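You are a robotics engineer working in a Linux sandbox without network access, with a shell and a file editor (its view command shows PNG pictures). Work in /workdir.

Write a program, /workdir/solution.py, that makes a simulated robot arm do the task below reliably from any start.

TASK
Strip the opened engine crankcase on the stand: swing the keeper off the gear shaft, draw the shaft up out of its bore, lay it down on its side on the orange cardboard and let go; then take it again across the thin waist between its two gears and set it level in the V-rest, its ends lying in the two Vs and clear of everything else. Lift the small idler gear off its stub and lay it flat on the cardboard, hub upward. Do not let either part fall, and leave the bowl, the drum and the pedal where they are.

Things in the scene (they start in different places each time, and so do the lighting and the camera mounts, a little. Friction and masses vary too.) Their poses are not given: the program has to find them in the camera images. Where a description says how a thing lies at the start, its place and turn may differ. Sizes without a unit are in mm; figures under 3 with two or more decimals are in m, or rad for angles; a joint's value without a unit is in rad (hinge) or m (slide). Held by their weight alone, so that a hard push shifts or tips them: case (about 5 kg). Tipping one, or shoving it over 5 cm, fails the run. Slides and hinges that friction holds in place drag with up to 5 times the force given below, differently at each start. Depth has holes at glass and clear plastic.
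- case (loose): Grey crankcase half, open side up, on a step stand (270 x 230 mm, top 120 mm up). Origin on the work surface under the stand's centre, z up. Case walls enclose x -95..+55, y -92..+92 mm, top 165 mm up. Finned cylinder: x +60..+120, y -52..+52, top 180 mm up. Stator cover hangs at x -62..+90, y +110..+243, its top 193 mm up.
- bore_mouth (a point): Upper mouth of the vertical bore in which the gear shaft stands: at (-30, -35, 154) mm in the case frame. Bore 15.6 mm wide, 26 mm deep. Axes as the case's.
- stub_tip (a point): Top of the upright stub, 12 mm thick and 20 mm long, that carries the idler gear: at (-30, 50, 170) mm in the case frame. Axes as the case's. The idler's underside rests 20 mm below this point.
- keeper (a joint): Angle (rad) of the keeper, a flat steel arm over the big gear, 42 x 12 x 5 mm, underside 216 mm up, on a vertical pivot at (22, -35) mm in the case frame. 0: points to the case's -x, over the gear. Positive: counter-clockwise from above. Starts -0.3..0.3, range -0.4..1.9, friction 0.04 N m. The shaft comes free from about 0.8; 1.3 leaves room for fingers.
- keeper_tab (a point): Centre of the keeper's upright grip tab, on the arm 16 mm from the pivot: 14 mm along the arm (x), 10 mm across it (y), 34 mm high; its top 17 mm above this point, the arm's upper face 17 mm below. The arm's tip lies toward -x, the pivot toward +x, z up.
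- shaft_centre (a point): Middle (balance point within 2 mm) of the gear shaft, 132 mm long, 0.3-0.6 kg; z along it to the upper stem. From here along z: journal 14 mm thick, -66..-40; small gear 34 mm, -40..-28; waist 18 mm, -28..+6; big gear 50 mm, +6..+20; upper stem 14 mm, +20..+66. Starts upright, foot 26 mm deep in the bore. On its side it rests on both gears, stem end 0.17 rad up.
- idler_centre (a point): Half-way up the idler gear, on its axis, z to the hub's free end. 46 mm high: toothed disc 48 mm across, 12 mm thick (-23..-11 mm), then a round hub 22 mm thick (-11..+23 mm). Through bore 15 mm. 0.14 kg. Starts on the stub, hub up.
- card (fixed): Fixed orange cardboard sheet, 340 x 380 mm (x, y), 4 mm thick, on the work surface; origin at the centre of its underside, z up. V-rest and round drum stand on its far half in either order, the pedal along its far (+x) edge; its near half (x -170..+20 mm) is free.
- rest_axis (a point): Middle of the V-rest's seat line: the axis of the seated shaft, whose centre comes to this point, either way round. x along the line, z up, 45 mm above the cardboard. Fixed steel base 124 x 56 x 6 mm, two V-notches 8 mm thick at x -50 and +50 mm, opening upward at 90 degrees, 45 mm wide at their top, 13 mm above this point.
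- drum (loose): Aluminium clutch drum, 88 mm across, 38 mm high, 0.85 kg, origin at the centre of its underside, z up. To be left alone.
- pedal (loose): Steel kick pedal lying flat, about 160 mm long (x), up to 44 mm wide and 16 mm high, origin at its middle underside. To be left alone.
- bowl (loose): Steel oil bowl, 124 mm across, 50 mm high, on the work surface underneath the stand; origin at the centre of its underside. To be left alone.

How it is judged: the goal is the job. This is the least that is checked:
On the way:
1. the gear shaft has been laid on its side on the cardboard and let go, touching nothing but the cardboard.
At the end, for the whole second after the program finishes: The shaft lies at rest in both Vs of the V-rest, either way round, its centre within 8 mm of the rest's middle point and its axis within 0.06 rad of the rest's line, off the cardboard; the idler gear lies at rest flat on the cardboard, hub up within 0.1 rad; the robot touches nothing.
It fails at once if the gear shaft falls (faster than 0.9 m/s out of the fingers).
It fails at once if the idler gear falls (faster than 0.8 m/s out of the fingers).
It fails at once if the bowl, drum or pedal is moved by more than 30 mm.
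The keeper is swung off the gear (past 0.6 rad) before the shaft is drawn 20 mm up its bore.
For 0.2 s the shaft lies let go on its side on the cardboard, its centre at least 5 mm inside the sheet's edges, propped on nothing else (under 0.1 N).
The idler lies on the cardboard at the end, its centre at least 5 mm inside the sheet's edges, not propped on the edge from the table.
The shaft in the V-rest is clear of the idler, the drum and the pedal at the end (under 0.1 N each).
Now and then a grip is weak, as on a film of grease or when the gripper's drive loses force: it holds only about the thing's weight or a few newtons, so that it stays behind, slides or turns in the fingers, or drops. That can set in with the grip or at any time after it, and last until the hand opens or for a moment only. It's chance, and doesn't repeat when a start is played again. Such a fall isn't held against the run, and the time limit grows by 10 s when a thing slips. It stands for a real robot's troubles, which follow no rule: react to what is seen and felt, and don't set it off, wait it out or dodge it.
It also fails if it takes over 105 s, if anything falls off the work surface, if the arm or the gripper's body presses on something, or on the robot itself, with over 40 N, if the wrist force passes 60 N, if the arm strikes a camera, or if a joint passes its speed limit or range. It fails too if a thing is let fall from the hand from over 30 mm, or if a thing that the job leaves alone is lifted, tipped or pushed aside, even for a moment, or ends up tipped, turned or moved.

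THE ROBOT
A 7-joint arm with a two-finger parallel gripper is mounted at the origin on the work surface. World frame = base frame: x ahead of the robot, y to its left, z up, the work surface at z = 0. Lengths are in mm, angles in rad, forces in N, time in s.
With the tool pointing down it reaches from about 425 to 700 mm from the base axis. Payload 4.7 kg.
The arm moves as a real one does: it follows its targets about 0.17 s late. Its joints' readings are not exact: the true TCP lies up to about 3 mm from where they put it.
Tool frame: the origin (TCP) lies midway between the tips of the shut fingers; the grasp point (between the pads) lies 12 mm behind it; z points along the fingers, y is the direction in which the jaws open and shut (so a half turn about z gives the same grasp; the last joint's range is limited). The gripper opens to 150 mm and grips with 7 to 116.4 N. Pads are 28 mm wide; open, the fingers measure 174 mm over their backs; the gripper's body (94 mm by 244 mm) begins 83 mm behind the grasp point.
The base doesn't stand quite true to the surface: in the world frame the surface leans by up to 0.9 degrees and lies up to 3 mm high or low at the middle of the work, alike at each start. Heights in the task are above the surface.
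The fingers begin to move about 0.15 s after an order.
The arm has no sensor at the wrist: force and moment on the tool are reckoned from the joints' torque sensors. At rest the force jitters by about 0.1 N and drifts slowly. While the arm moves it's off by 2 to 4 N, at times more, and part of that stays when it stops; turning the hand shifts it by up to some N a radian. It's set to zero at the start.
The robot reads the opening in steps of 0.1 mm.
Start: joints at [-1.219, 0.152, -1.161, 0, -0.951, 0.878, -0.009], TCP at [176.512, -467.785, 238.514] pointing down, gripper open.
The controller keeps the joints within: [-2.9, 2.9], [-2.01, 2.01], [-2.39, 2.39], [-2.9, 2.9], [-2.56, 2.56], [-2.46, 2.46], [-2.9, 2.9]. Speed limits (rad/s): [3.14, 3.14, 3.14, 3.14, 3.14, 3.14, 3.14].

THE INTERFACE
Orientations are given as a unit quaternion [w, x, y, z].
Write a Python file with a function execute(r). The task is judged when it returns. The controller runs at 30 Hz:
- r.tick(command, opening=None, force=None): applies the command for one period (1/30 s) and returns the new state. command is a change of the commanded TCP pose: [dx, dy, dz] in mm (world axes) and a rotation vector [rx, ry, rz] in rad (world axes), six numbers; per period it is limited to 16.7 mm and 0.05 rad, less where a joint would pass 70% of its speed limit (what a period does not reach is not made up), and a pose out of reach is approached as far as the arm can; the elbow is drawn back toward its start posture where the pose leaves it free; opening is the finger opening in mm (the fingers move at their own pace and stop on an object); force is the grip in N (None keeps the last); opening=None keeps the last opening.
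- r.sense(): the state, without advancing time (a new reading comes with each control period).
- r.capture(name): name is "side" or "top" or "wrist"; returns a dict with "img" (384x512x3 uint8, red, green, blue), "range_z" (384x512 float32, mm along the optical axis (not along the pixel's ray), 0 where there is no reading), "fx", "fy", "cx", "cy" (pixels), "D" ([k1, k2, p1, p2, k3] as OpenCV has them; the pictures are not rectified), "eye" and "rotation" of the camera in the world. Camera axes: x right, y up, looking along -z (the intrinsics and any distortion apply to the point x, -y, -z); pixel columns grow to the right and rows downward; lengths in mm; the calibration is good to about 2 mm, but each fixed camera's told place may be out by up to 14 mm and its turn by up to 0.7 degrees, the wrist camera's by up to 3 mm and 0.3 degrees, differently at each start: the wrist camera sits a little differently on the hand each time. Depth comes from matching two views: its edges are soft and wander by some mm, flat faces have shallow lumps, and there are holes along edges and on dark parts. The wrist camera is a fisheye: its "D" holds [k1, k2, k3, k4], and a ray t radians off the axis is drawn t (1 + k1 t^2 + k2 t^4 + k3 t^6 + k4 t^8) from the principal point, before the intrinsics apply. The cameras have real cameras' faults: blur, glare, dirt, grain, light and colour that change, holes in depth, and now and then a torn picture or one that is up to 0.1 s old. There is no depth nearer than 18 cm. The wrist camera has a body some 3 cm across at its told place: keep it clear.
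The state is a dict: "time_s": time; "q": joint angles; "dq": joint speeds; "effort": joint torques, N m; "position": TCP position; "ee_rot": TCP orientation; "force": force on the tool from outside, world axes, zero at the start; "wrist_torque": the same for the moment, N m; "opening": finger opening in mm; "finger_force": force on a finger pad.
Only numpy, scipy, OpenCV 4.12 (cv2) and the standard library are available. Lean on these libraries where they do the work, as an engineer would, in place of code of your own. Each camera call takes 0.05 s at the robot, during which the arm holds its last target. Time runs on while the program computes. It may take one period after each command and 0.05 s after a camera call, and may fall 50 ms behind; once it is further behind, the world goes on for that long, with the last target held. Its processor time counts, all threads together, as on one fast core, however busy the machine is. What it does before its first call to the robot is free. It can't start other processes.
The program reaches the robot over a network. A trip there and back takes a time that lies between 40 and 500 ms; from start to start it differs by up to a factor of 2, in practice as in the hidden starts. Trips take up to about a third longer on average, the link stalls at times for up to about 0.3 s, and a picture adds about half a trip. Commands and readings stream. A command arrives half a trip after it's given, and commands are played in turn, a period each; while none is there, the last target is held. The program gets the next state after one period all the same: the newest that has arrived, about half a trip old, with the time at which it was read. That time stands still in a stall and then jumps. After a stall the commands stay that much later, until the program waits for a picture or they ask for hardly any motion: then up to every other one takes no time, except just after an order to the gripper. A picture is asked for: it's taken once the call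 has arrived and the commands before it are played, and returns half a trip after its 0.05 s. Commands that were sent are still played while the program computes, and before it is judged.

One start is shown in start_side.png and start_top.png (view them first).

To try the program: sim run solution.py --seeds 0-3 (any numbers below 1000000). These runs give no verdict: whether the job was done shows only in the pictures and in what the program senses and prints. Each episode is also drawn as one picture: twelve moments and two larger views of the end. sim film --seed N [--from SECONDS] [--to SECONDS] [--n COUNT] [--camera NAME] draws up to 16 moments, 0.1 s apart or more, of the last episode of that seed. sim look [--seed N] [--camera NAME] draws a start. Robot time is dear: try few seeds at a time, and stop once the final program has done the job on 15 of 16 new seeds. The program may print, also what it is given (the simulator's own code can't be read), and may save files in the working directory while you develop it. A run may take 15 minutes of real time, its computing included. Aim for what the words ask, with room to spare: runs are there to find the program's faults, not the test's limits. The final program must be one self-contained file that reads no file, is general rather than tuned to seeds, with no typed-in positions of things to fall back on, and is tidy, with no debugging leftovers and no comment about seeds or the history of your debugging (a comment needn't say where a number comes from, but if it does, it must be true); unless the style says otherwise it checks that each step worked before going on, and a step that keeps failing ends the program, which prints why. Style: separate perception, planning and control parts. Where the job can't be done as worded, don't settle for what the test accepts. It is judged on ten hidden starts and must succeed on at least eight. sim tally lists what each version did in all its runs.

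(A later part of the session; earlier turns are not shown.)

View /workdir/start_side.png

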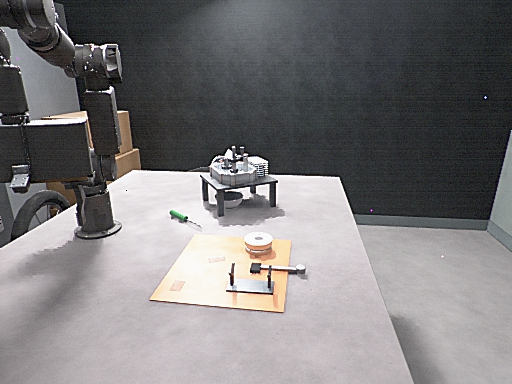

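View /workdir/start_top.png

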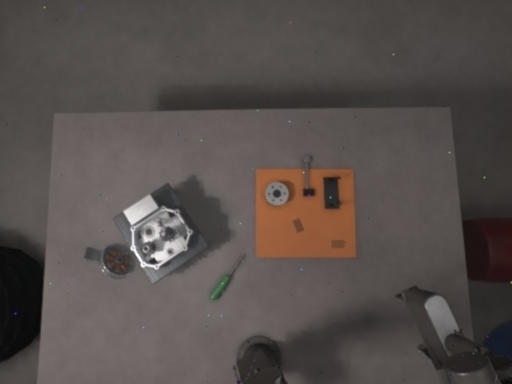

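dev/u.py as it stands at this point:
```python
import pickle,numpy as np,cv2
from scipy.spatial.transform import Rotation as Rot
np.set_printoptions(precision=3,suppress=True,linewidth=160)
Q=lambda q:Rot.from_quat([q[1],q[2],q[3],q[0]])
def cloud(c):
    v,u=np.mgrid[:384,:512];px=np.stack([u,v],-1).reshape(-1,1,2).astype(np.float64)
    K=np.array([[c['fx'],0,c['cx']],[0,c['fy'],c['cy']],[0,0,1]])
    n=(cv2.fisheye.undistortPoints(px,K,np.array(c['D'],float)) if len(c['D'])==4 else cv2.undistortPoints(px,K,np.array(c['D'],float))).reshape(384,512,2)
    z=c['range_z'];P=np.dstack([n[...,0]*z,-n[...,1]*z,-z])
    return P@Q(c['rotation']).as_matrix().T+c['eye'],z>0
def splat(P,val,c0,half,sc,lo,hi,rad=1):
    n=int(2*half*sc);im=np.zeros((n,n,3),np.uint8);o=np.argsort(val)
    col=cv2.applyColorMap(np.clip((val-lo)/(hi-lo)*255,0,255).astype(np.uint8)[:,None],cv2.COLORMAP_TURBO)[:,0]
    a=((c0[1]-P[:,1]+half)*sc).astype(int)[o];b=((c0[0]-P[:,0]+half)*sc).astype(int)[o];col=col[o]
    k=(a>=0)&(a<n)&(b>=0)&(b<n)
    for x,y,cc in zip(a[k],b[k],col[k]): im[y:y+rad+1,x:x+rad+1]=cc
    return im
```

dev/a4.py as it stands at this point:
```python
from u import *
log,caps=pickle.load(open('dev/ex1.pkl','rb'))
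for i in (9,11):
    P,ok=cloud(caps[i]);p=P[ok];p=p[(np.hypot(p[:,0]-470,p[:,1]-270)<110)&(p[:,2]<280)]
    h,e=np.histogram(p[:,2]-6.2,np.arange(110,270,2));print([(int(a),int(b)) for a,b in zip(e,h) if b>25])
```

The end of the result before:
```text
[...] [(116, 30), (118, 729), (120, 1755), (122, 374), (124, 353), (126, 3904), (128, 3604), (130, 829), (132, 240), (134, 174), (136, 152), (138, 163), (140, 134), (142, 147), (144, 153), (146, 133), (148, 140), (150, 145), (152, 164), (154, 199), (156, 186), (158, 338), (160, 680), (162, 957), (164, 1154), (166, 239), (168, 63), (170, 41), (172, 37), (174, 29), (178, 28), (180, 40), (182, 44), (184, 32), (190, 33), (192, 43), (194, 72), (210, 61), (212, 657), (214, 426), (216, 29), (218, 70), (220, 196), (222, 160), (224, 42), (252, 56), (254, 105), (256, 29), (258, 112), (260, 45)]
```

```bash
cd /workdir && cat > solution.py <<'E'
"""Strip the crankcase: keeper aside, gear shaft to the cardboard and on to the V-rest, idler to the cardboard.

Parts of this file: the things' geometry, perception, planning, control, and the job that ties them together.
Lengths are in mm, angles in rad, forces in N, times in s.
"""
from typing import NamedTuple

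import cv2
import numpy as np
from scipy.optimize import least_squares
from scipy.spatial.transform import Rotation

UP = np.array([0.0, 0.0, 1.0])


class Failure(Exception):
    """The job cannot go on."""


class Mishap(Exception):
    """A step went wrong in a way that a fresh look and another try may mend."""


# ======================================================================================================
# Geometry of the things
# ======================================================================================================

class Shape(NamedTuple):
    """A turned part: cylinders (from, to, radius) along its axis."""
    name: str
    steps: tuple


SHAFT = Shape("shaft", ((-66, -40, 7), (-40, -28, 17), (-28, 6, 9), (6, 20, 25), (20, 66, 7)))
IDLER = Shape("idler", ((-23, -11, 24), (-11, 23, 11)))
WAIST_AT, WAIST_THICK, STEM_THICK, HUB_THICK = -11.0, 18.0, 14.0, 22.0
LYING_RISE = 0.172                      # slope of the shaft on its two gears

BORE, STUB, PIVOT = (-30.0, -35.0), (-30.0, 50.0), (22.0, -35.0)    # in the case frame
SHAFT_HEIGHT, IDLER_HEIGHT = 194.0, 173.0                           # of their centres, in the case
KEEPER_TOP, TAB_TOP = 221.0, 255.0
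TAB_NEAR, TAB_FAR, TAB_HALF = 9.0, 23.0, 5.0                        # from the pivot along the arm; across it
CARD_HALF, CARD_THICK = np.array([170.0, 190.0]), 4.0
SEAT_HEIGHT = 45.0

GRASP_DEPTH = 12.0                      # grasp point behind the TCP
FINGER_FLANK = -12.0                    # tool x of the fingers' side that faces the wrist camera
FULL_OPENING = 150.0
START_TCP, START_FACING = np.array([176.512, -467.785, 238.514]), -1.210


class Part(NamedTuple):
    centre: np.ndarray
    axis: np.ndarray

    def at(self, along):
        return self.centre + along * self.axis


class Frame(NamedTuple):
    """A place and turn on the work surface."""
    xy: np.ndarray
    yaw: float

    def to_world(self, local):
        return self.xy + turned(local, self.yaw)

    def to_local(self, xy):
        return turned(np.asarray(xy)[..., :2] - self.xy, -self.yaw)


class Ground(NamedTuple):
    """The plane z = slope . xy + offset."""
    slope: np.ndarray
    offset: float

    def z(self, xy):
        return np.asarray(xy)[..., :2] @ self.slope + self.offset

    def point(self, xy, height):
        return np.array([xy[0], xy[1], self.z(xy) + height])

    def raised(self, height):
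        return Ground(self.slope, self.offset + height)


def turned(xy, angle):
    c, s = np.cos(angle), np.sin(angle)
    return np.asarray(xy) @ np.array([[c, s], [-s, c]])


def heading(angle):
    return np.array([np.cos(angle), np.sin(angle), 0.0])


def azimuth(v):
    return np.arctan2(v[1], v[0])


def wrapped(angle):
    return (angle + np.pi) % (2 * np.pi) - np.pi


def unit(v):
    return v / np.linalg.norm(v)


def rotation_of(wxyz):
    return Rotation.from_quat(wxyz, scalar_first=True)


def depth_below_centre(shape, axis):
    """How far the part's lowest point lies under its centre."""
    side = np.hypot(axis[0], axis[1])
    return max(r * side - z * axis[2] for a, b, r in shape.steps for z in (a, b))


def on_card(card, xy, margin):
    return np.all(np.abs(card.to_local(xy)) < CARD_HALF - margin, axis=-1)


# ======================================================================================================
# Perception
# ======================================================================================================

class View:
    """One picture with its depth, as points in the world."""

    _rays = {}

    def __init__(self, name, shot):
        self.img, self.depth = shot["img"], shot["range_z"]
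        self.K = np.array([[shot["fx"], 0, shot["cx"]], [0, shot["fy"], shot["cy"]], [0, 0, 1.0]])
        self.D = np.array(shot["D"], float)
        self.lens = cv2.fisheye if name == "wrist" else cv2
        self.R = rotation_of(shot["rotation"]).as_matrix() * [1, -1, -1]    # OpenCV's camera axes
        self.eye = np.array(shot["eye"], float)
        self.valid = self.depth > 0
        if name not in self._rays:
            rows, cols = self.depth.shape
            pixels = np.mgrid[:cols, :rows].T.reshape(-1, 1, 2).astype(np.float32)
            flat = self.lens.undistortPoints(pixels, self.K, self.D).reshape(rows, cols, 2)
            self._rays[name] = np.dstack([flat, np.ones((rows, cols), np.float32)])
        self.points = cv2.transform(self._rays[name] * self.depth[..., None], np.c_[self.R, self.eye])
        self.ground = self.height = None

    def shift(self, offset):
        """Correct the camera's place."""
        self.eye = self.eye + offset
        self.points += offset.astype(np.float32)

    def set_ground(self, ground):
        self.ground = ground
        self.height = (self.points[..., 2] - ground.z(self.points)).astype(np.float32)

    def fit_ground(self, region, spread):
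        """Take as ground the plane that most points in the region lie on."""
        p = self.points[region & self.valid][::7].astype(float)
        if len(p) < 300:
            raise Mishap("too little of the surface is in view")
        A = np.c_[p[:, :2], np.ones(len(p))]
        plane = np.array([0.0, 0.0, np.median(p[:, 2])])
        for width in (8, 4, 2, 1, 1):
            near = np.abs(A @ plane - p[:, 2]) < width * spread
            plane = np.linalg.lstsq(A[near], p[near, 2], rcond=None)[0]
        self.set_ground(Ground(plane[:2], plane[2]))

    def between(self, low, high):
        """Evidence for a face at these heights: +1 on it, -1 where one sees past it, 0 where it is hidden."""
        label = np.where(self.height < low, np.float32(-1), self.height < high).astype(np.float32)
        label[~self.valid] = -0.2
        return label

    def from_above(self, image, level, centre, half_cells, cell):
        """The image as drawn on a level plane: a square raster round centre, x along its columns."""
        corner = self.ground.point(np.asarray(centre) - half_cells * cell, level)
        to_ray = self.R.T @ np.column_stack([cell * np.array([1, 0, self.ground.slope[0]]),
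                                             cell * np.array([0, 1, self.ground.slope[1]]), corner - self.eye])
        size = (2 * half_cells + 1,) * 2
        maps = self.lens.initUndistortRectifyMap(self.K, self.D, np.eye(3), np.linalg.inv(to_ray), size, cv2.CV_32FC1)
        return cv2.remap(image, *maps, cv2.INTER_LINEAR)

    def depth_beyond(self, points):
        """For each point, how far behind it the picture's depth lies; NaN without a reading."""
        local = (points - self.eye) @ self.R
        pixels = self.lens.projectPoints(local[:, None], np.zeros(3), np.zeros(3), self.K, self.D)[0]
        seen = cv2.remap(self.depth, pixels.astype(np.float32), None, cv2.INTER_NEAREST).ravel()
        return np.where(seen > 0, seen - local[:, 2], np.nan)


def circle(x, y, radius):
    """Signed distance to an outline."""
    return lambda p: np.hypot(p[..., 0] - x, p[..., 1] - y) - radius


def rectangle(x0, x1, y0, y1):
    return lambda p: np.maximum(np.abs(p[..., 0] - (x0 + x1) / 2) - (x1 - x0) / 2,
                                np.abs(p[..., 1] - (y0 + y1) / 2) - (y1 - y0) / 2)


def either(*outlines):
    return lambda p: np.min([outline(p) for outline in outlines], axis=0)


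def match_outlines(view, layers, guess, yaws, reach, radius, cell, band):
    """The Frame near the guess in which the layers (level, evidence, outline) fit best, and the fit, -1..1.

    Evidence counts within about `band` of each outline; all outlines lie within `radius` of the frame's origin.
    """
    n, m = int((radius + band) / cell) + 1, int(reach / cell)
    grid = (np.mgrid[-n:n + 1, -n:n + 1].T * cell).astype(np.float32)
    rasters = [view.from_above(evidence, level, guess, n + m, cell) for level, evidence, _ in layers]
    scores = np.zeros((len(yaws), 2 * m + 1, 2 * m + 1))
    for k, yaw in enumerate(yaws):
        local = turned(grid, -yaw).astype(np.float32)
        for raster, (_, _, outline) in zip(rasters, layers):
            distance = outline(local) / band
            template = (-np.tanh(3 * distance) * np.exp(-np.minimum(distance ** 2, 20))).astype(np.float32)
            scores[k] += cv2.matchTemplate(raster, template, cv2.TM_CCORR) / np.abs(template).sum() / len(layers)
    best = np.array(np.unravel_index(scores.argmax(), scores.shape))
    peak = best.astype(float)
    for dim, step in enumerate(np.eye(3, dtype=int)):
        if 0 < best[dim] < scores.shape[dim] - 1:
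            before, at, after = (scores[tuple(best + k * step)] for k in (-1, 0, 1))
            peak[dim] += 0.5 * (before - after) / min(before - 2 * at + after, -1e-9)
    return Frame(guess + (peak[[2, 1]] - m) * cell, np.interp(peak[0], np.arange(len(yaws)), yaws)), scores.max()


def required(match, least, what):
    frame, score = match
    TRACE(what, frame, score)
    if score < least:
        raise Mishap(f"cannot make out the {what} (fit {score:.2f})")
    return frame


def blobs(mask, least):
    """The mask's connected pieces of at least so many pixels, largest first."""
    _, labels, stats, _ = cv2.connectedComponentsWithStats(mask.astype(np.uint8))
    areas = stats[1:, cv2.CC_STAT_AREA]
    return [labels == k + 1 for k in np.argsort(-areas) if areas[k] >= least]


def in_workspace(points):
    reach = np.hypot(points[..., 0], points[..., 1])
    return (reach > 200) & (reach < 900) & (points[..., 0] > 100)


def survey(top):
    """Rough frames of the case, the cardboard and the V-rest in the top camera's picture."""
    top.fit_ground(np.abs(top.points[..., 2]) < 40, 5.0)
    usable = top.valid & in_workspace(top.points)

    colour = cv2.GaussianBlur(top.img, (3, 3), 0).astype(np.float32)
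    table = np.median(colour[usable & (np.abs(top.height) < 8)][::5], axis=0)
    colour /= table
    warmth = (colour[..., 0] - colour[..., 2]) / (colour[..., 0] + colour[..., 2] + 0.1)
    sheets = blobs(usable & (warmth > 0.12) & (np.abs(top.height) < 15), 2500)
    stands = blobs(usable & (top.height > 100) & (top.height < 280), 1500)
    if not sheets or not stands:
        raise Mishap("the cardboard or the case is not in the top picture")

    orange = np.clip(4 * warmth / np.median(warmth[sheets[0]]) - 2, -1, 1)
    middle = np.array(cv2.minAreaRect(top.points[sheets[0]][:, :2].copy())[0])
    card = required(match_outlines(top, [(CARD_THICK, orange, rectangle(-170, 170, -190, 190))], middle,
                                   np.linspace(-0.7, 0.7, 21), 48, 260, 6, 20), 0.4, "cardboard")

    red = colour[..., 0] / np.median(colour[..., 0][sheets[0]])
    dark = np.clip((0.65 - red) * 5, -1, 1)
    rest = required(match_outlines(top, [(10, dark, rectangle(-62, 62, -28, 28))], card.to_world((60, 0)),
                                   np.linspace(-1.5, 1.5, 25), 170, 70, 4, 20), 0.3, "V-rest")

    layers = [(120, top.between(90, 280), rectangle(-135, 135, -115, 115)),
              (180, top.between(170, 200), rectangle(60, 120, -52, 52)),
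              (214, top.between(195, 280), circle(*BORE, 25))]
    middle = np.median(top.points[stands[0]][:, :2], axis=0)
    case = required(match_outlines(top, layers, middle, np.linspace(-np.pi, np.pi, 49), 72, 180, 6, 16), 0.3, "case")
    return case, card, rest


def camera_offset(view, tcp, tool):
    """Correction, in tool axes, to the wrist camera's told place, from where it sees the open fingers."""
    p = tool.inv().apply(view.points[view.valid & (view.depth < 240)] - tcp)
    p = p[(np.abs(p[:, 0]) < 25) & (p[:, 2] > -30) & (p[:, 2] < -8)]
    pads = [p[(np.abs(p[:, 1] - side * FULL_OPENING / 2) < 8) & (np.abs(p[:, 0]) < 7), 1] for side in (1, -1)]
    if min(len(pad) for pad in pads) < 20:
        raise Mishap("the wrist camera does not see the fingers")
    left, right = (np.median(pad) for pad in pads)
    flank = p[(p[:, 1] > left + 2.5) & (p[:, 1] < left + 9), 0]
    if len(flank) < 20:
        raise Mishap("the wrist camera does not see the fingers")
    TRACE("fingers", left, right, np.median(flank), len(flank))
    return np.array([FINGER_FLANK - np.median(flank), -(left + right) / 2, 0.0])


def locate_rest(view, rough):
    """The V-rest in a wrist picture whose ground is the cardboard."""
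    layers = [(6, view.between(3, 10), rectangle(-62, 62, -28, 28)),
              (50, view.between(32, 70), either(rectangle(-54, -46, -26, 26), rectangle(46, 54, -26, 26)))]
    near, _ = match_outlines(view, layers, rough.xy, rough.yaw + np.linspace(-0.2, 0.2, 9), 50, 70, 2, 6)
    return required(match_outlines(view, layers, near.xy, near.yaw + np.linspace(-0.04, 0.04, 5), 4, 70, 0.8, 3),
                    0.4, "V-rest from close by")


def locate_case(view, rough):
    """The case in a wrist picture whose ground is the work surface."""
    layers = [(120, view.between(105, 126), rectangle(-135, 135, -115, 115)),
              (180, view.between(173, 188), rectangle(60, 120, -52, 52)),
              (214, view.between(204, 218), circle(*BORE, 24)),
              (162, view.between(154, 170), circle(*STUB, 23))]
    near, _ = match_outlines(view, layers, rough.xy, rough.yaw + np.linspace(-0.2, 0.2, 7), 48, 180, 4, 10)
    return required(match_outlines(view, layers, near.xy, near.yaw + np.linspace(-0.04, 0.04, 5), 6, 180, 1.5, 4),
                    0.2, "case from close by")


def keeper_angle(view, case):
    layers = [(TAB_TOP, view.between(TAB_TOP - 10, TAB_TOP + 10), rectangle(-TAB_FAR, -TAB_NEAR, -TAB_HALF, TAB_HALF)),
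              (KEEPER_TOP, view.between(KEEPER_TOP - 4, KEEPER_TOP + 6), rectangle(-42, 6, -6, 6))]
    keeper = required(match_outlines(view, layers, case.to_world(PIVOT), case.yaw + np.arange(-0.5, 2.05, 0.08),
                                     2, 44, 1, 3), 0.25, "keeper")
    return keeper.yaw - case.yaw


def locate_upright(view, shape, guess, reach):
    """A part that stands near the guess, by the outlines of its widest disc and its top; None if it is not there."""
    _, disc_at, disc_radius = max(shape.steps, key=lambda step: step[2])
    _, top_at, top_radius = shape.steps[-1]
    level = guess[2] - view.ground.z(guess)
    disc, top = level + disc_at, level + top_at
    layers = [(disc, view.between(disc - 7, disc + 6), circle(0, 0, disc_radius - 1)),
              (top, view.between(top - 14, top + 8), circle(0, 0, top_radius))]
    frame, score = match_outlines(view, layers, guess[:2], [0.0], reach, disc_radius + 4, 0.7, 3)
    off_axis = np.hypot(view.points[..., 0] - frame.xy[0], view.points[..., 1] - frame.xy[1])
    face = view.valid & (off_axis > top_radius + 3) & (off_axis < disc_radius - 4) & (np.abs(view.height - disc) < 6)
    TRACE("upright", shape.name, frame, score, face.sum())
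    if score < 0.35 or face.sum() < 60:
        return None
    p = view.points[face].astype(float)
    A = np.c_[p[:, :2] - frame.xy, np.ones(len(p))]
    a, b, z = least_squares(lambda w: A @ w - p[:, 2], [0, 0, np.median(p[:, 2])], loss="cauchy", f_scale=0.7).x
    return Part(np.array([*frame.xy, z - disc_at]), unit(np.array([-a, -b, 1.0])))


def surface_distance(shape, part, points):
    offset = points - part.centre
    along = offset @ part.axis
    radial = np.sqrt(np.maximum(np.einsum("ij,ij->i", offset, offset) - along ** 2, 0))
    a, b, r = np.array(shape.steps, float).T[:, :, None]
    axial, outward = np.abs(along - (a + b) / 2) - (b - a) / 2, radial - r
    outside = np.hypot(np.maximum(axial, 0), np.maximum(outward, 0))
    return (outside + np.minimum(np.maximum(axial, outward), 0)).min(axis=0)


def across(axis):
    """Two unit vectors square to the axis."""
    u = unit(np.cross(axis, np.eye(3)[np.argmin(np.abs(axis))]))
    return np.array([u, np.cross(axis, u)])


def fit_part(shape, guess, points, scales, through=None):
    """Draw the shape onto the points; its axis is held near the point `through`, if one is given."""
    part = guess
    for scale in scales:
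        near = points[np.abs(surface_distance(shape, part, points)) < 4 * scale + 2]
        if len(near) < 40:
            break
        near = near[::len(near) // int(250 + 600 / scale) + 1]
        start, sideways = part, across(part.axis)

        def moved(x):
            return Part(start.centre + x[:3], unit(start.axis + x[3:] @ sideways / 40))

        def residuals(x):
            trial = moved(x)
            misfit = surface_distance(shape, trial, near)
            misfit = scale * np.sign(misfit) * np.sqrt(np.log1p((misfit / scale) ** 2))
            hold = [] if through is None else 2 * np.cross(through - trial.centre, trial.axis)
            return np.r_[misfit, hold]

        part = moved(least_squares(residuals, np.zeros(5), max_nfev=15, xtol=1e-3, ftol=1e-3).x)
    return part


def agreement(view, shape, part):
    """Shares of the part's camera-side surface that the depth confirms, and that it shows to be empty."""
    angles = np.linspace(0, 2 * np.pi, 20, endpoint=False)
    ring = np.c_[np.cos(angles), np.sin(angles)] @ across(part.axis)
    points, normals = [], []
    for a, b, r in shape.steps:
        for along in np.arange(a + 2, b, 3):
            points.append(part.at(along) + r * ring)
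            normals.append(ring)
        for along, sign in ((a, -1), (b, 1)):
            points += [part.at(along) + (r - 3) * ring, part.at(along) + (r - 5) * ring]
            normals += [np.tile(sign * part.axis, (2 * len(ring), 1))]
    points, normals = np.vstack(points), np.vstack(normals)
    exposed = surface_distance(shape, part, points + normals) > 0.5
    beyond = view.depth_beyond(points[exposed & (normals @ unit(view.eye - part.centre) > 0.55)])
    return np.mean(np.abs(beyond) < 4), np.mean(beyond > 6)


def best_fit(view, shape, guesses, points, scales, least=0.55, through=None):
    """The best of the fits from the guesses, or None if the picture bears out none of them."""
    best, best_score = None, least
    for guess in guesses:
        part = fit_part(shape, guess, points, scales, through)
        confirmed, empty = agreement(view, shape, part)
        TRACE("fit", shape.name, part, confirmed, empty)
        if confirmed - 2 * empty > best_score:
            best, best_score = part, confirmed - 2 * empty
        if best_score > 0.8:
            break
    return best


def guesses_for(shape, points):
    """Poses to start fitting from, for a cluster of points on the part's upper side."""
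    middle = points.mean(axis=0)
    length = np.linalg.svd(points - middle, full_matrices=False)[2][0]
    highest = np.r_[middle[:2], np.percentile(points[:, 2], 98)]
    standing = [Part(highest - shape.steps[-1][1] * UP, sign * UP) for sign in (1, -1)]
    if shape is SHAFT:
        return [Part(middle - 12 * UP, sign * length) for sign in (1, -1)] + standing
    return standing + [Part(middle - 12 * UP, unit(heading(a) - 0.35 * UP)) for a in np.arange(6) * np.pi / 3]


class Backdrop:
    """Heights of all that stays put, from the first top picture; whatever stands above them is a loose part."""

    CELL, CELLS = 4.0, 500

    def __init__(self, top, case):
        keep = top.valid & (top.height > -20) & (top.height < 280)
        p, height = top.points[keep], top.height[keep]
        local = case.to_local(p)
        for seat, level in ((BORE, 154), (STUB, 150)):
            height[(np.linalg.norm(local - seat, axis=1) < 36) & (height > level)] = level
        height[np.linalg.norm(local - PIVOT, axis=1) < 10] = TAB_TOP
        self.map = np.zeros((self.CELLS, self.CELLS), np.float32)
        np.maximum.at(self.map, self._cells(p), height)
        self.map = cv2.dilate(self.map, np.ones((5, 5), np.uint8))

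    def _cells(self, points):
        index = np.clip(points[..., :2] / self.CELL + self.CELLS / 2, 0, self.CELLS - 1).astype(int)
        return index[..., 0], index[..., 1]

    def newcomers(self, view, table, least):
        """Clusters of points that stand where there was nothing, largest first."""
        height = view.points[..., 2] - table.z(view.points)
        new = view.valid & in_workspace(view.points) & (height < 275) & (height > self.map[self._cells(view.points)] + 9)
        joined = cv2.morphologyEx(new.astype(np.uint8), cv2.MORPH_CLOSE, np.ones((5, 5), np.uint8))
        return [view.points[blob & new].astype(float) for blob in blobs(joined, least)[:4]]


# ======================================================================================================
# Planning
# ======================================================================================================

class Hand(NamedTuple):
    """A pose of the hand with its jaws level.

    point: the grasp point; facing: the azimuth of the hand's camera side; lean: its tilt toward that side.
    """
    point: np.ndarray
    facing: float
    lean: float = 0.0

    @property
    def rotation(self):
        return Rotation.from_euler("ZY", [self.facing, self.lean + np.pi])

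    @property
    def tcp(self):
        return self.point + self.rotation.apply([0, 0, GRASP_DEPTH])

    def moved(self, offset):
        return self._replace(point=self.point + offset)

    def at_height(self, z):
        return self._replace(point=np.r_[self.point[:2], z])

    def backed(self, distance):
        return self.moved(self.rotation.apply([0, 0, -distance]))


class Hold(NamedTuple):
    """How a part sits in the hand: its centre in tool axes, and its slant less the hand's lean."""
    centre: np.ndarray
    twist: float

    @classmethod
    def of(cls, hand, part):
        centre = hand.rotation.inv().apply(part.centre - hand.point) * [1, 0, 1]    # the jaws centre it
        return cls(centre, slant(part.axis, hand.facing) - hand.lean)

    def part(self, hand):
        return Part(hand.point + hand.rotation.apply(self.centre), slanted(self.twist + hand.lean, hand.facing))

    def hand(self, centre, part_slant, facing):
        hand = Hand(centre, facing, part_slant - self.twist)
        return hand.moved(-hand.rotation.apply(self.centre))


CAMERA_AT = np.array([81.0, -22.0, 191.0])   # wrist camera from the grasp point: ahead, to the left, up
STEM_GRIP_AT, STEM_LEAN = 46.0, 0.75         # leaning at the grip halves the tilt needed to lay the shaft down
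HUB_GRIP_AT = 11.0
KEEPER_CLEAR, KEEPER_GOAL = 1.15, 1.5
PUSH_OPENING, PUSH_LEAD = 26.0, 0.15
CLEAR_OF_CASE = 285.0                        # height at which the fingertips pass over everything
SIDEWAYS = 1.7                               # facing, from straight out, that leaves the arm free to lean both ways


def slant(axis, facing):
    """Angle of the axis from the vertical toward the facing."""
    return np.arctan2(axis @ heading(facing), axis[2])


def slanted(angle, facing):
    return np.sin(angle) * heading(facing) + np.cos(angle) * UP


def facing_along(line, place, present):
    """Of the two facings along a line, the one nearer to the present facing that the last joint can reach."""
    out = azimuth(place)
    options = [out + wrapped(line + half_turn - out) for half_turn in (0, np.pi)]
    return min((f for f in options if abs(f - out) < 2.1), key=lambda f: abs(f - present))


def look_pose(target, facing, distance):
    """The hand, pointing down, with its camera straight above the target."""
    return Hand(target + distance * UP - np.r_[turned(CAMERA_AT[:2], facing), CAMERA_AT[2]], facing)


def keeper_push(case, ground, angle, gap=0.0):
    """The open hand round the tab, one pad `gap` short of the tab's outer edge, where the leverage is best."""
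    arm = case.yaw + angle
    edge = case.to_world(PIVOT) + turned((-TAB_FAR, TAB_HALF), arm)
    xy = edge + turned((6.0, gap - PUSH_OPENING / 2), arm + PUSH_LEAD)
    return Hand(ground.point(xy, TAB_TOP - 8), arm + PUSH_LEAD)


def stem_grasp(shaft):
    facing = azimuth(shaft.centre) + SIDEWAYS
    return Hand(shaft.at(STEM_GRIP_AT), facing, STEM_LEAN + min(slant(shaft.axis, facing), 0.2))


def waist_grasp(shaft, present_facing):
    facing = facing_along(azimuth(shaft.axis), shaft.centre, present_facing)
    tilt = slant(shaft.axis, facing)
    return Hand(shaft.at(WAIST_AT), facing, tilt - np.copysign(np.pi / 2, tilt)).backed(1.0)


def free_spot(card, y):
    """A spot on the cardboard's free half, as far out as it takes to be in easy reach."""
    spots = [card.to_world((x, y)) for x in (-90, -75, -60)]
    return next((spot for spot in spots if np.linalg.norm(spot) > 450), spots[-1])


def resting(shape, hold, xy, ground, part_slant, facing, gap=0.0):
    """The hand that has the part's centre over xy and its lowest point `gap` above the ground."""
    height = depth_below_centre(shape, slanted(part_slant, facing)) + gap
    return hold.hand(ground.point(xy, height), part_slant, facing)


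def tip_over(hold, foot, ground, facing, gap):
    """Path that tips the upright shaft onto its side about its foot, so it is never far above the ground."""
    def path(u):
        tilt = -u * (np.pi / 2 - LYING_RISE)
        xy = foot - SHAFT.steps[0][0] * slanted(tilt, facing)[:2]
        return resting(SHAFT, hold, xy, ground, tilt, facing, gap)
    return path


def sweep(start, goal):
    """Path between two poses that swings round the base rather than cutting toward it."""
    a, b = (np.array([np.hypot(*h.point[:2]), azimuth(h.point), h.point[2], h.facing, h.lean]) for h in (start, goal))

    def path(u):
        radius, angle, z, facing, lean = a + u * (b - a)
        return Hand(radius * heading(angle) + z * UP, facing, lean)
    return path


def lies_on_card(shaft, card, ground):
    gap = shaft.centre[2] - depth_below_centre(SHAFT, shaft.axis) - ground.z(shaft.centre)
    return on_card(card, shaft.centre, 15) and abs(gap) < 3 and abs(np.arcsin(shaft.axis[2]) - LYING_RISE) < 0.06


def is_seated(shaft, rest, ground):
    off_line = np.linalg.norm(np.cross(shaft.axis, unit(np.r_[heading(rest.yaw)[:2], ground.slope @ heading(rest.yaw)[:2]])))
    TRACE("seat", rest.to_local(shaft.centre), shaft.centre[2] - ground.z(shaft.centre), off_line)
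    return np.linalg.norm(shaft.centre - ground.point(rest.xy, SEAT_HEIGHT)) < 5 and off_line < 0.05


def stands_on_card(idler, card, ground):
    height = idler.centre[2] - ground.z(idler.centre)
    TRACE("idler", card.to_local(idler.centre), height, idler.axis)
    return on_card(card, idler.centre, 30) and abs(height + IDLER.steps[0][0]) < 3 and idler.axis[2] > np.cos(0.08)


# ======================================================================================================
# Control
# ======================================================================================================

class Pace(NamedTuple):
    speed: float
    acceleration: float
    turn_rate: float


FREE, LADEN, NEAR, GENTLE = Pace(440, 1200, 1.35), Pace(320, 700, 1.0), Pace(110, 400, 0.9), Pace(45, 200, 0.75)


class Arm:
    """Streams smooth moves to the robot and watches the force and the grip on the way."""

    PERIOD = 1 / 30
    BUMP = 25.0

    def __init__(self, robot):
        self.robot = robot
        self.state = robot.sense()
        self.target = Hand(START_TCP + GRASP_DEPTH * UP, START_FACING)
        self.sent = (self.target.tcp, self.target.rotation)
        self.grip_width = None

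    def _tick(self, hand=None, **gripper):
        command = np.zeros(6)
        if hand is not None:
            tcp, rotation = hand.tcp, hand.rotation
            command = np.r_[tcp - self.sent[0], (rotation * self.sent[1].inv()).as_rotvec()]
            self.target, self.sent = hand, (tcp, rotation)
        self.state = self.robot.tick(command, **gripper)
        if self.grip_width is not None and self.state["opening"] < self.grip_width - 5:
            self.grip_width = None
            raise Mishap("the part slipped out of the fingers")

    def pause(self, seconds):
        for _ in range(round(seconds / self.PERIOD)):
            self._tick()

    def follow(self, path, pace, guarded=False):
        """Run along path(0..1). A guarded move ends in a Mishap when the hand meets something."""
        poses = [path(u) for u in np.linspace(0, 1, 5)]
        length = sum(np.linalg.norm(b.tcp - a.tcp) for a, b in zip(poses, poses[1:]))
        turn = np.hypot(poses[-1].facing - poses[0].facing, poses[-1].lean - poses[0].lean)
        cruise = max(length / pace.speed, turn / pace.turn_rate)
        ramp = max(np.pi / 2 * length / max(cruise, 1e-6) / pace.acceleration, 0.6 * turn / max(cruise, 1e-6), 0.2)
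        if ramp > cruise:
            cruise = ramp = max(np.sqrt(ramp * cruise), 0.15)
        bell = np.sin(np.linspace(0, np.pi, int(ramp / self.PERIOD) + 3)[1:-1])
        progress = np.cumsum(np.convolve(np.ones(int(cruise / self.PERIOD) + 1), bell))
        calm = np.array(self.state["force"])
        for u in progress / progress[-1]:
            self._tick(path(u))
            if guarded and np.linalg.norm(self.state["force"] - calm) > self.BUMP:
                raise Mishap("the hand met something")

    def move(self, goal, pace=FREE, guarded=False):
        self.follow(sweep(self.target, goal), pace, guarded)

    def settle(self, tolerance=0.8):
        """Wait until the hand is at its target. If the arm has come to rest elsewhere, make up the difference."""
        for attempt in range(2):
            start = self.state["time_s"]
            while self.state["time_s"] < start + 1.6:
                self._tick()
                if np.linalg.norm(self.state["position"] - self.sent[0]) < tolerance:
                    return
            if np.linalg.norm(self.state["position"] - self.sent[0]) < 2.5:
                return
            if attempt == 0:
                self._make_up()
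        raise Mishap("the arm does not reach its target")

    def _make_up(self):
        tcp, rotation = np.array(self.state["position"]), rotation_of(self.state["ee_rot"])
        lost = np.r_[self.sent[0] - tcp, (self.sent[1] * rotation.inv()).as_rotvec()]
        TRACE("make up", lost)
        steps = int(np.linalg.norm(lost[:3])) + 5
        for _ in range(steps):
            self.state = self.robot.tick(lost / steps)

    def touch_down(self, furthest):
        """Creep down, by `furthest` at most, until what is in the hand bears on something."""
        calm = self.state["force"][2]
        start = self.target
        for depth in np.arange(0, furthest, 6.0 * self.PERIOD):
            self._tick(start.moved(-depth * UP))
            if self.state["force"][2] - calm > 5.0:
                TRACE("touch", depth, start.tcp[2] - self.state["position"][2])
                self.move(self.target.moved((self.state["position"][2] - self.target.tcp[2]) * UP), GENTLE)
                return
        TRACE("no touch")

    def order_fingers(self, opening, force=None):
        self.grip_width = None
        self._tick(opening=opening, force=force)

    def open_to(self, opening):
        self.order_fingers(opening)
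        start = self.state["time_s"]
        while abs(self.state["opening"] - opening) > 3:
            if self.state["time_s"] > start + 3:
                raise Mishap("the fingers do not open")
            self._tick()

    def close(self, force):
        """Shut the fingers on whatever is between them and return its width."""
        before, start = self.state["opening"], self.state["time_s"]
        self.order_fingers(0.0, force)
        width, since = before, start
        while self.state["time_s"] < start + 3:
            self._tick()
            if abs(self.state["opening"] - width) > 0.3:
                width, since = self.state["opening"], self.state["time_s"]
            elif width < before - 2 and self.state["time_s"] > since + 0.2:
                break
        TRACE("closed", self.state["opening"], self.state["finger_force"])
        return self.state["opening"]

    def watch_grip(self):
        self.grip_width = self.state["opening"]

    def picture(self, name):
        shot = self.robot.capture(name)
        self.state = self.robot.sense()
        return View(name, shot)


# ======================================================================================================
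# The job
# ======================================================================================================

class Job:
    TRIES = 5
    SHAFT_FORCE, IDLER_FORCE = 70.0, 35.0

    def __init__(self, robot):
        self.arm = Arm(robot)
        self.camera_fix = np.zeros(3)

    def run(self):
        self.retried("survey the bench", self.survey_bench)
        self.retried("find the V-rest", self.inspect_rest)
        self.retried("find the case", self.inspect_case)
        shaft = self.retried("swing the keeper", self.swing_keeper)
        self.transfer_shaft(shaft)
        self.transfer_idler()

    def report(self, text):
        print(f"{self.arm.state['time_s']:5.1f} s  {text}")

    def retried(self, what, step):
        for _ in range(self.TRIES):
            try:
                return step()
            except Mishap as mishap:
                self.report(f"{what}: {mishap}")
        raise Failure(f"could not {what}")

    # ---- getting about and looking ----

    def over_case(self, a, b):
        """Whether the fingers, going from a to b, pass over the stand or the stator cover."""
        path = sweep(a, b)
        local = self.case.to_local(np.array([path(u).point for u in np.linspace(0, 1, 12)]))
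        return np.any((np.abs(local[:, 0]) < 190) & (local[:, 1] > -170) & (local[:, 1] < 300))

    def travel(self, goal, pace=FREE, hanging=0.0):
        """Move to the goal, high enough on the way for the hand and what hangs below it."""
        start = self.arm.target
        floor = hanging + self.card_top.z(goal.point) + (CLEAR_OF_CASE if self.over_case(start, goal) else 95.0)
        start_over, goal_over = self.over_case(start, start), self.over_case(goal, goal)
        if start.point[2] < floor - 3:
            lifted = start.at_height(floor)
            self.arm.move(lifted if start_over or not goal_over else self.clear_of_case(lifted, goal), pace)
        if goal.point[2] < floor - 3:
            high = goal.at_height(floor)
            self.arm.move(high if goal_over or not start_over else self.clear_of_case(high, start), pace)
        self.arm.move(goal, pace)

    def clear_of_case(self, pose, toward):
        return pose

    def wrist_view(self, ground):
        view = self.arm.picture("wrist")
        view.shift(self.arm.target.rotation.apply(self.camera_fix))
        view.set_ground(ground)
        return view

    def look_at(self, target, facing, distance):
        """A wrist picture from above the target, with the ground there measured anew."""
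        pose = look_pose(target, facing, distance)
        if self.over_case(pose, pose):
            pose = pose.at_height(max(pose.point[2], self.card_top.z(pose.point) + CLEAR_OF_CASE))
        self.travel(pose)
        self.arm.pause(0.35)
        view = self.wrist_view(self.card_top)
        if on_card(self.card, target, 0):
            floor = on_card(self.card, view.points, 25)
        else:
            view.set_ground(self.card_top.raised(-CARD_THICK))
            floor = ~on_card(self.card, view.points, -25)
        floor &= view.valid & (np.abs(view.height) < 12)
        if floor.sum() > 500:
            view.set_ground(view.ground.raised(np.median(view.height[floor])))
        return view

    def survey_bench(self):
        self.top = self.arm.picture("top")
        self.case, self.card, self.rest = survey(self.top)
        self.card_top = self.top.ground.raised(CARD_THICK)

    def inspect_rest(self):
        """Fix the V-rest, the cardboard's plane and the errors of both cameras from one close look."""
        self.travel(look_pose(self.card_top.point(self.rest.xy, 0), self.rest.yaw, 320))
        self.arm.pause(0.5)
        view = self.arm.picture("wrist")
        tool = rotation_of(self.arm.state["ee_rot"])
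        self.camera_fix = camera_offset(view, self.arm.state["position"], tool)
        view.shift(tool.apply(self.camera_fix))
        view.fit_ground(on_card(self.card, view.points, 35) & (np.abs(view.points[..., 2]) < 30), 1.2)
        rest = locate_rest(view, self.rest)
        self.top_fix = np.r_[rest.xy - self.rest.xy, 0.0]
        self.rest, self.card_top = rest, view.ground
        self.case, self.card = (Frame(f.xy + self.top_fix[:2], f.yaw) for f in (self.case, self.card))
        TRACE("ground", self.card_top, self.top_fix, self.camera_fix)

    def inspect_case(self):
        self.arm.order_fingers(PUSH_OPENING, 60.0)
        view = self.look_at(self.card_top.point(self.case.to_world((10, -10)), 250), self.case.yaw, 225)
        self.case, self.table = locate_case(view, self.case), view.ground
        self.keeper = keeper_angle(view, self.case)
        TRACE("keeper angle", self.keeper, self.table)
        for shape, seat, h in ((SHAFT, BORE, SHAFT_HEIGHT), (IDLER, STUB, IDLER_HEIGHT)): TRACE("first", shape.name, locate_upright(view, shape, self.table.point(self.case.to_world(seat), h), 8), self.case.to_world(seat))

    def find(self, shape, expected, facing):
        """The part's pose: sought where it should be, then wherever the top camera sees something new."""
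        for _ in range(2):
            part = self.inspect_part(shape, expected, facing)
            if part is not None:
                return part
        self.report(f"the {shape.name} is not where it should be: searching")
        self.travel(Hand(START_TCP + 100 * UP, START_FACING))
        self.arm.pause(0.3)
        top = self.arm.picture("top")
        clusters = Backdrop(self.top, self.case._replace(xy=self.case.xy - self.top_fix[:2])).newcomers(top, self.top.ground, 25)
        for cluster in clusters:
            place = np.median(cluster, axis=0) + self.top_fix
            part = self.inspect_part(shape, Part(place, heading(0)), azimuth(place))
            if part is not None:
                return part
        raise Failure(f"the {shape.name} is lost")

    def inspect_part(self, shape, expected, facing):
        upright = expected.axis[2] > 0.9
        top = shape.steps[-1][1] if upright else 25
        view = self.look_at(expected.centre + top * UP, facing, 225 if self.over_case(*[Hand(expected.centre, 0)] * 2) else 265)
        self.last_view = view
        if upright:
            part = locate_upright(view, shape, expected.centre, 14)
        else:
            part = best_fit(view, shape, [expected], view.points[view.valid & (view.height > 6)].astype(float), (4, 1))
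        return part

    # ---- keeper ----

    def swing_keeper(self):
        """Push the keeper aside, see that it is clear, and return the shaft's pose."""
        if self.keeper is not None and self.keeper < KEEPER_CLEAR:
            start, self.keeper = self.keeper, None
            entry = keeper_push(self.case, self.table, start, gap=7.0)
            self.travel(entry.moved(38 * UP))
            self.arm.settle(2.0)
            try:
                self.arm.move(entry, NEAR, guarded=True)
                self.arm.follow(lambda u: keeper_push(self.case, self.table, start + u * (KEEPER_GOAL - start),
                                                      gap=7.0 * max(0.0, 1 - 5 * u)), GENTLE, guarded=True)
                self.arm.move(keeper_push(self.case, self.table, KEEPER_GOAL, gap=5.0), GENTLE)
            finally:
                self.arm.move(self.arm.target.at_height(entry.point[2] + 38), NEAR)
        shaft = self.table.point(self.case.to_world(BORE), SHAFT_HEIGHT)
        view = self.look_at(shaft + 66 * UP, azimuth(shaft) + SIDEWAYS, 215)
        self.case = locate_case(view, self.case)
        self.keeper = keeper_angle(view, self.case)
        if self.keeper < KEEPER_CLEAR:
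            raise Mishap(f"it stands at {self.keeper:.2f} rad")
        shaft = locate_upright(view, SHAFT, self.table.point(self.case.to_world(BORE), SHAFT_HEIGHT), 8)
        if shaft is None:
            raise Mishap("cannot make out the shaft")
        TRACE("second", shaft, self.case.to_world(BORE), locate_upright(view, IDLER, self.table.point(self.case.to_world(STUB), IDLER_HEIGHT), 8))
        self.report(f"keeper swung to {self.keeper:.2f} rad")
        return shaft

    # ---- handling a part ----

    def grip(self, grasp, opening, width, force, approach):
        """Come in along the fingers, close them, and check by their opening what they hold."""
        self.arm.order_fingers(opening)
        self.travel(grasp.backed(approach))
        self.arm.settle(2.5)
        self.arm.move(grasp, NEAR, guarded=True)
        self.arm.settle()
        found = self.arm.close(force)
        if abs(found - width) > 2.5:
            raise Mishap(f"the fingers closed to {found:.1f} mm instead of {width:.0f}")
        self.arm.watch_grip()

    def set_down(self, final, opening, hover=4.0):
        """From above the final pose, lower the part until it bears, and let go."""
        self.arm.move(final.moved(hover * UP), NEAR)
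        self.arm.settle()
        self.arm.touch_down(hover + 5)
        self.let_go(opening)

    def let_go(self, opening):
        self.arm.open_to(opening)
        self.arm.move(self.arm.target.moved(45 * UP), NEAR)

    # ---- shaft ----

    def transfer_shaft(self, shaft):
        laid_down = False
        for _ in range(2 + self.TRIES):
            if not laid_down and lies_on_card(shaft, self.card, self.card_top):
                laid_down = True
                self.report("shaft lies on the cardboard")
            if laid_down and is_seated(shaft, self.rest, self.card_top):
                self.report("shaft is seated in the V-rest")
                return
            self.expected = shaft
            try:
                if shaft.axis[2] > 0.75:
                    self.draw_and_lay(shaft)
                else:
                    self.carry_by_waist(shaft, to_rest=laid_down)
            except Mishap as mishap:
                self.report(f"shaft: {mishap}")
                self.let_go(60.0)
            facing = self.arm.target.facing
            shaft = self.find(SHAFT, self.expected, facing)
        raise Failure("could not get the shaft into the V-rest")

    def shaft_in_hand(self, hold):
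        """Measure how the shaft, held by its stem, really sits in the fingers."""
        self.arm.pause(0.35)
        view, hand = self.wrist_view(self.card_top), self.arm.target
        near = view.valid & (np.linalg.norm(view.points - hand.point, axis=2) < 150) & (view.height > 8)
        expected = hold.part(hand)
        guesses = [Part(expected.at(-slid), expected.axis) for slid in (0, 12, 24)]
        shaft = best_fit(view, SHAFT, guesses, view.points[near].astype(float), (3, 1), 0.15, hand.point)
        if shaft is None:
            raise Mishap("cannot make out the shaft in the hand")
        TRACE("hold", hold, Hold.of(hand, shaft))
        return Hold.of(hand, shaft)

    def draw_and_lay(self, shaft):
        shaft = Part(shaft.centre, UP)
        grasp = stem_grasp(shaft)
        self.grip(grasp, 40.0, STEM_THICK, self.SHAFT_FORCE, 50.0)
        hold = Hold.of(grasp, shaft)
        self.arm.move(grasp.moved(32 * UP), GENTLE, guarded=True)
        foot = free_spot(self.card, 0.0)
        facing = azimuth(foot) + SIDEWAYS
        self.travel(resting(SHAFT, hold, foot, self.card_top, 0.0, facing, gap=40.0), LADEN, hanging=100.0)
        hold = self.shaft_in_hand(hold)
        path = tip_over(hold, foot, self.card_top, facing, gap=5.0)
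        self.expected = hold.part(path(1.0).moved(-5.0 * UP))
        self.arm.move(path(0.0), NEAR, guarded=True)
        self.arm.follow(path, Pace(150, 400, 0.6), guarded=True)
        self.set_down(path(1.0).moved(-5.0 * UP), 45.0)

    def carry_by_waist(self, shaft, to_rest):
        grasp = waist_grasp(shaft, self.arm.target.facing)
        self.grip(grasp, 60.0, WAIST_THICK, self.SHAFT_FORCE, 45.0)
        hold = Hold.of(grasp, shaft)
        side = np.sign(slant(shaft.axis, grasp.facing))
        if to_rest:
            facing = facing_along(self.rest.yaw, self.rest.xy, azimuth(self.rest.xy))
            level = side * np.pi / 2 - self.card_top.slope @ heading(facing)[:2]
            final = hold.hand(self.card_top.point(self.rest.xy, SEAT_HEIGHT), level, facing)
        else:
            spot = free_spot(self.card, 0.0)
            final = resting(SHAFT, hold, spot, self.card_top, side * (np.pi / 2 - LYING_RISE), self.card.yaw + np.pi / 2)
        self.travel(final.moved(40 * UP), LADEN, hanging=0.0)
        self.expected = hold.part(final)
        self.set_down(final, 45.0)

    # ---- idler ----

    def transfer_idler(self):
        self.expected = Part(self.table.point(self.case.to_world(STUB), IDLER_HEIGHT), UP)
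        facing = facing_along(self.case.yaw + np.pi / 2, self.expected.centre, azimuth(self.expected.centre))
        for _ in range(1 + self.TRIES):
            idler = self.find(IDLER, self.expected, facing)
            if stands_on_card(idler, self.card, self.card_top):
                self.report("idler lies on the cardboard")
                return
            self.expected = idler
            try:
                self.carry_idler(idler, facing)
            except Mishap as mishap:
                self.report(f"idler: {mishap}")
                self.let_go(50.0)
            facing = self.arm.target.facing
        raise Failure("could not lay the idler on the cardboard")

    def carry_idler(self, idler, facing):
        idler = Part(idler.centre, UP)
        grasp = Hand(idler.at(HUB_GRIP_AT), facing)
        self.grip(grasp, 44.0, HUB_THICK, self.IDLER_FORCE, 40.0)
        hold = Hold.of(grasp, idler)
        self.arm.move(grasp.moved(25 * UP), GENTLE, guarded=True)
        spot = free_spot(self.card, 0.0)
        final = resting(IDLER, hold, spot, self.card_top, 0.0, azimuth(spot) + 0.5)
        self.travel(final.moved(30 * UP), LADEN, hanging=20.0)
        self.expected = hold.part(final)
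        self.set_down(final, 44.0)


def TRACE(*a):
    pass


def execute(r):
    try:
        Job(r).run()
        print("done")
    except Failure as failure:
        print(f"stopped: {failure}")
E
cat > dev/mk.sh <<'E'
#!/bin/bash
# builds dev/rec.py = solution + recorder
cat /workdir/solution.py /workdir/dev/tail.py > /workdir/dev/rec.py
E
chmod +x dev/mk.sh
cat > dev/tail.py <<'E'

import pickle, traceback, time, os
np.set_printoptions(precision=3, suppress=True, linewidth=200)
_exec = execute
class Rec:
    def __init__(s, r): s.r=r; s.log=[]; s.caps=[]; s.P=START_TCP.copy(); s.t=0
    def sense(s): return s.r.sense()
    def tick(s, c, **k):
        st=s.r.tick(c, **k); s.P=s.P+c[:3]; s.log.append((s.P, k, st)); s.t=st['time_s']; return st
    def capture(s, n):
        c=s.r.capture(n); d=dict(c); d['name']=n; d['state']=s.r.sense(); s.t=d['state']['time_s']; s.caps.append(d); return c
def execute(r):
    global TRACE
    R=Rec(r); lines=[]
    def TRACE(*a):
        t=' '.join(f'{x:.3f}' if isinstance(x,(float,np.floating)) else str(x) for x in a).replace('array','').replace('np.float64','')
        lines.append(f'{R.t:6.2f} c{len(R.caps)-1} {t}')
    pr=print
    def P(*a): lines.append('>> '+' '.join(map(str,a))); pr(*a)
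    globals()['print']=P
    try: _exec(R)
    except Exception: P(traceback.format_exc())
    key='%d_%d'%tuple(np.round(R.caps[0]['eye'][:2]*10))
    pr('key',key)
    os.makedirs('/workdir/dev/d',exist_ok=True)
    pickle.dump((R.log,R.caps),open(f'/workdir/dev/d/{key}.pkl','wb'))
    open(f'/workdir/dev/d/{key}.txt','w').write('\n'.join(lines)+'\n')
E
cat > dev/t1.py <<'E'
import sys,time;sys.path.insert(0,'/workdir')
from u import *
import solution as S
S.TRACE=print
log,caps=pickle.load(open('dev/ex1.pkl','rb'))
t=time.time();top=S.View('top',caps[0]);print(time.time()-t);case,card,rest=S.survey(top);print(time.time()-t)
for i in (3,4):
    v=S.View('wrist',caps[i]);s=caps[i]['state'];print(S.camera_offset(v,s['position'],Q(s['ee_rot'])))
    t=time.time();v.fit_ground(S.on_card(card,v.points,35)&(np.abs(v.points[...,2])<30),1.2);print(v.ground)
    try:S.locate_rest(v,rest)
    except Exception as e:print(e)
    print(time.time()-t)
for i in (8,9,11):
    t=time.time();w=S.View('wrist',caps[i]);w.set_ground(v.ground.raised(-4));f=w.valid&(abs(w.height)<12);w.set_ground(w.ground.raised(np.median(w.height[f])))
    c=S.locate_case(w,case);print(time.time()-t);print(S.keeper_angle(w,c));print(time.time()-t)
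    for sh,se,h in((S.SHAFT,S.BORE,194),(S.IDLER,S.STUB,173)):
        g=w.ground.point(c.to_world(se),h);print(g,S.locate_upright(w,sh,g,8))
    print(time.time()-t)
E
OMP_NUM_THREADS=1 python3 dev/t1.py
```

```text
0.029021739959716797
cardboard Frame(xy=array([ 625.661, -262.49 ]), yaw=np.float64(0.050871560523306644)) 0.8985135555267334
V-rest Frame(xy=array([ 700.77 , -169.977]), yaw=np.float64(-0.31805409443042953)) 0.9036397337913513
case Frame(xy=array([524.011, 249.807]), yaw=np.float64(-0.3117330641745569)) 0.7969206869602203
0.16704201698303223
fingers 73.67915836290476 -75.92634237780155 -11.349310777905696 152
[-0.651  1.124  0.   ]
Ground(slope=array([-0.016,  0.003]), offset=np.float64(18.44195100925385))
V-rest from close by Frame(xy=array([ 684.322, -171.088]), yaw=np.float64(-0.33014960660030623)) 0.504466637969017
0.04467201232910156
fingers 73.81306669551778 -75.94987681193767 -11.375650254775394 144
[-0.624  1.068  0.   ]
Ground(slope=array([-0.016,  0.003]), offset=np.float64(18.354197941120276))
V-rest from close by Frame(xy=array([ 685.177, -171.358]), yaw=np.float64(-0.3281874777283406)) 0.47040165960788727
0.04511690139770508
case from close by Frame(xy=array([510.019, 245.512]), yaw=np.float64(-0.3193810437479257)) 0.5046859756112099
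0.07763099670410156
keeper Frame(xy=array([521.171, 206.335]), yaw=np.float64(-0.09998641139670715)) 0.5535476803779602
0.21939463235121853
0.11974358558654785
upright shaft Frame(xy=array([471.728, 223.447]), yaw=np.float64(0.0)) 0.5513367205858231 532
[470.547 221.701 200.326] Part(centre=array([471.728, 223.447, 199.958]), axis=array([0.014, 0.046, 0.999]))
upright idler Frame(xy=array([496.86 , 302.345]), yaw=np.float64(0.0)) 0.6456151604652405 296
[497.235 302.403 179.145] Part(centre=array([496.86 , 302.345, 178.362]), axis=array([0.001, 0.015, 1.   ]))
0.1375889778137207
case from close by Frame(xy=array([510.488, 245.296]), yaw=np.float64(-0.3226370763292294)) 0.45328136906027794
0.08002305030822754
keeper Frame(xy=array([522.256, 206.124]), yaw=np.float64(-0.10356488775158883)) 0.4665108472108841
0.21907218857764055
0.12243175506591797
upright shaft Frame(xy=array([472.043, 221.724]), yaw=np.float64(0.0)) 0.42259572446346283 749
[470.939 221.614 199.816] Part(centre=array([472.043, 221.724, 199.88 ]), axis=array([0.01 , 0.024, 1.   ]))
upright idler Frame(xy=array([497.179, 302.959]), yaw=np.float64(0.0)) 0.6559464335441589 400
[497.89  302.228 178.632] Part(centre=array([497.179, 302.959, 178.295]), axis=array([0.007, 0.022, 1.   ]))
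0.13948607444763184
case from close by Frame(xy=array([512.152, 247.683]), yaw=np.float64(-0.3120692721082334)) 0.5086675062775612
0.07732558250427246
keeper Frame(xy=array([522.343, 209.619]), yaw=np.float64(-0.011945963313804368)) 0.5452452749013901
0.300123308794429
0.11892366409301758
upright shaft Frame(xy=array([473.381, 224.092]), yaw=np.float64(0.0)) 0.5701082199811935 912
[472.855 223.584 200.124] Part(centre=array([473.381, 224.092, 200.014]), axis=array([0.007, 0.015, 1.   ]))
upright idler Frame(xy=array([498.309, 303.471]), yaw=np.float64(0.0)) 0.6244395971298218 380
[498.952 304.479 178.954] Part(centre=array([498.309, 303.471, 178.695]), axis=array([ 0.   , -0.007,  1.   ]))
0.13419008255004883
```

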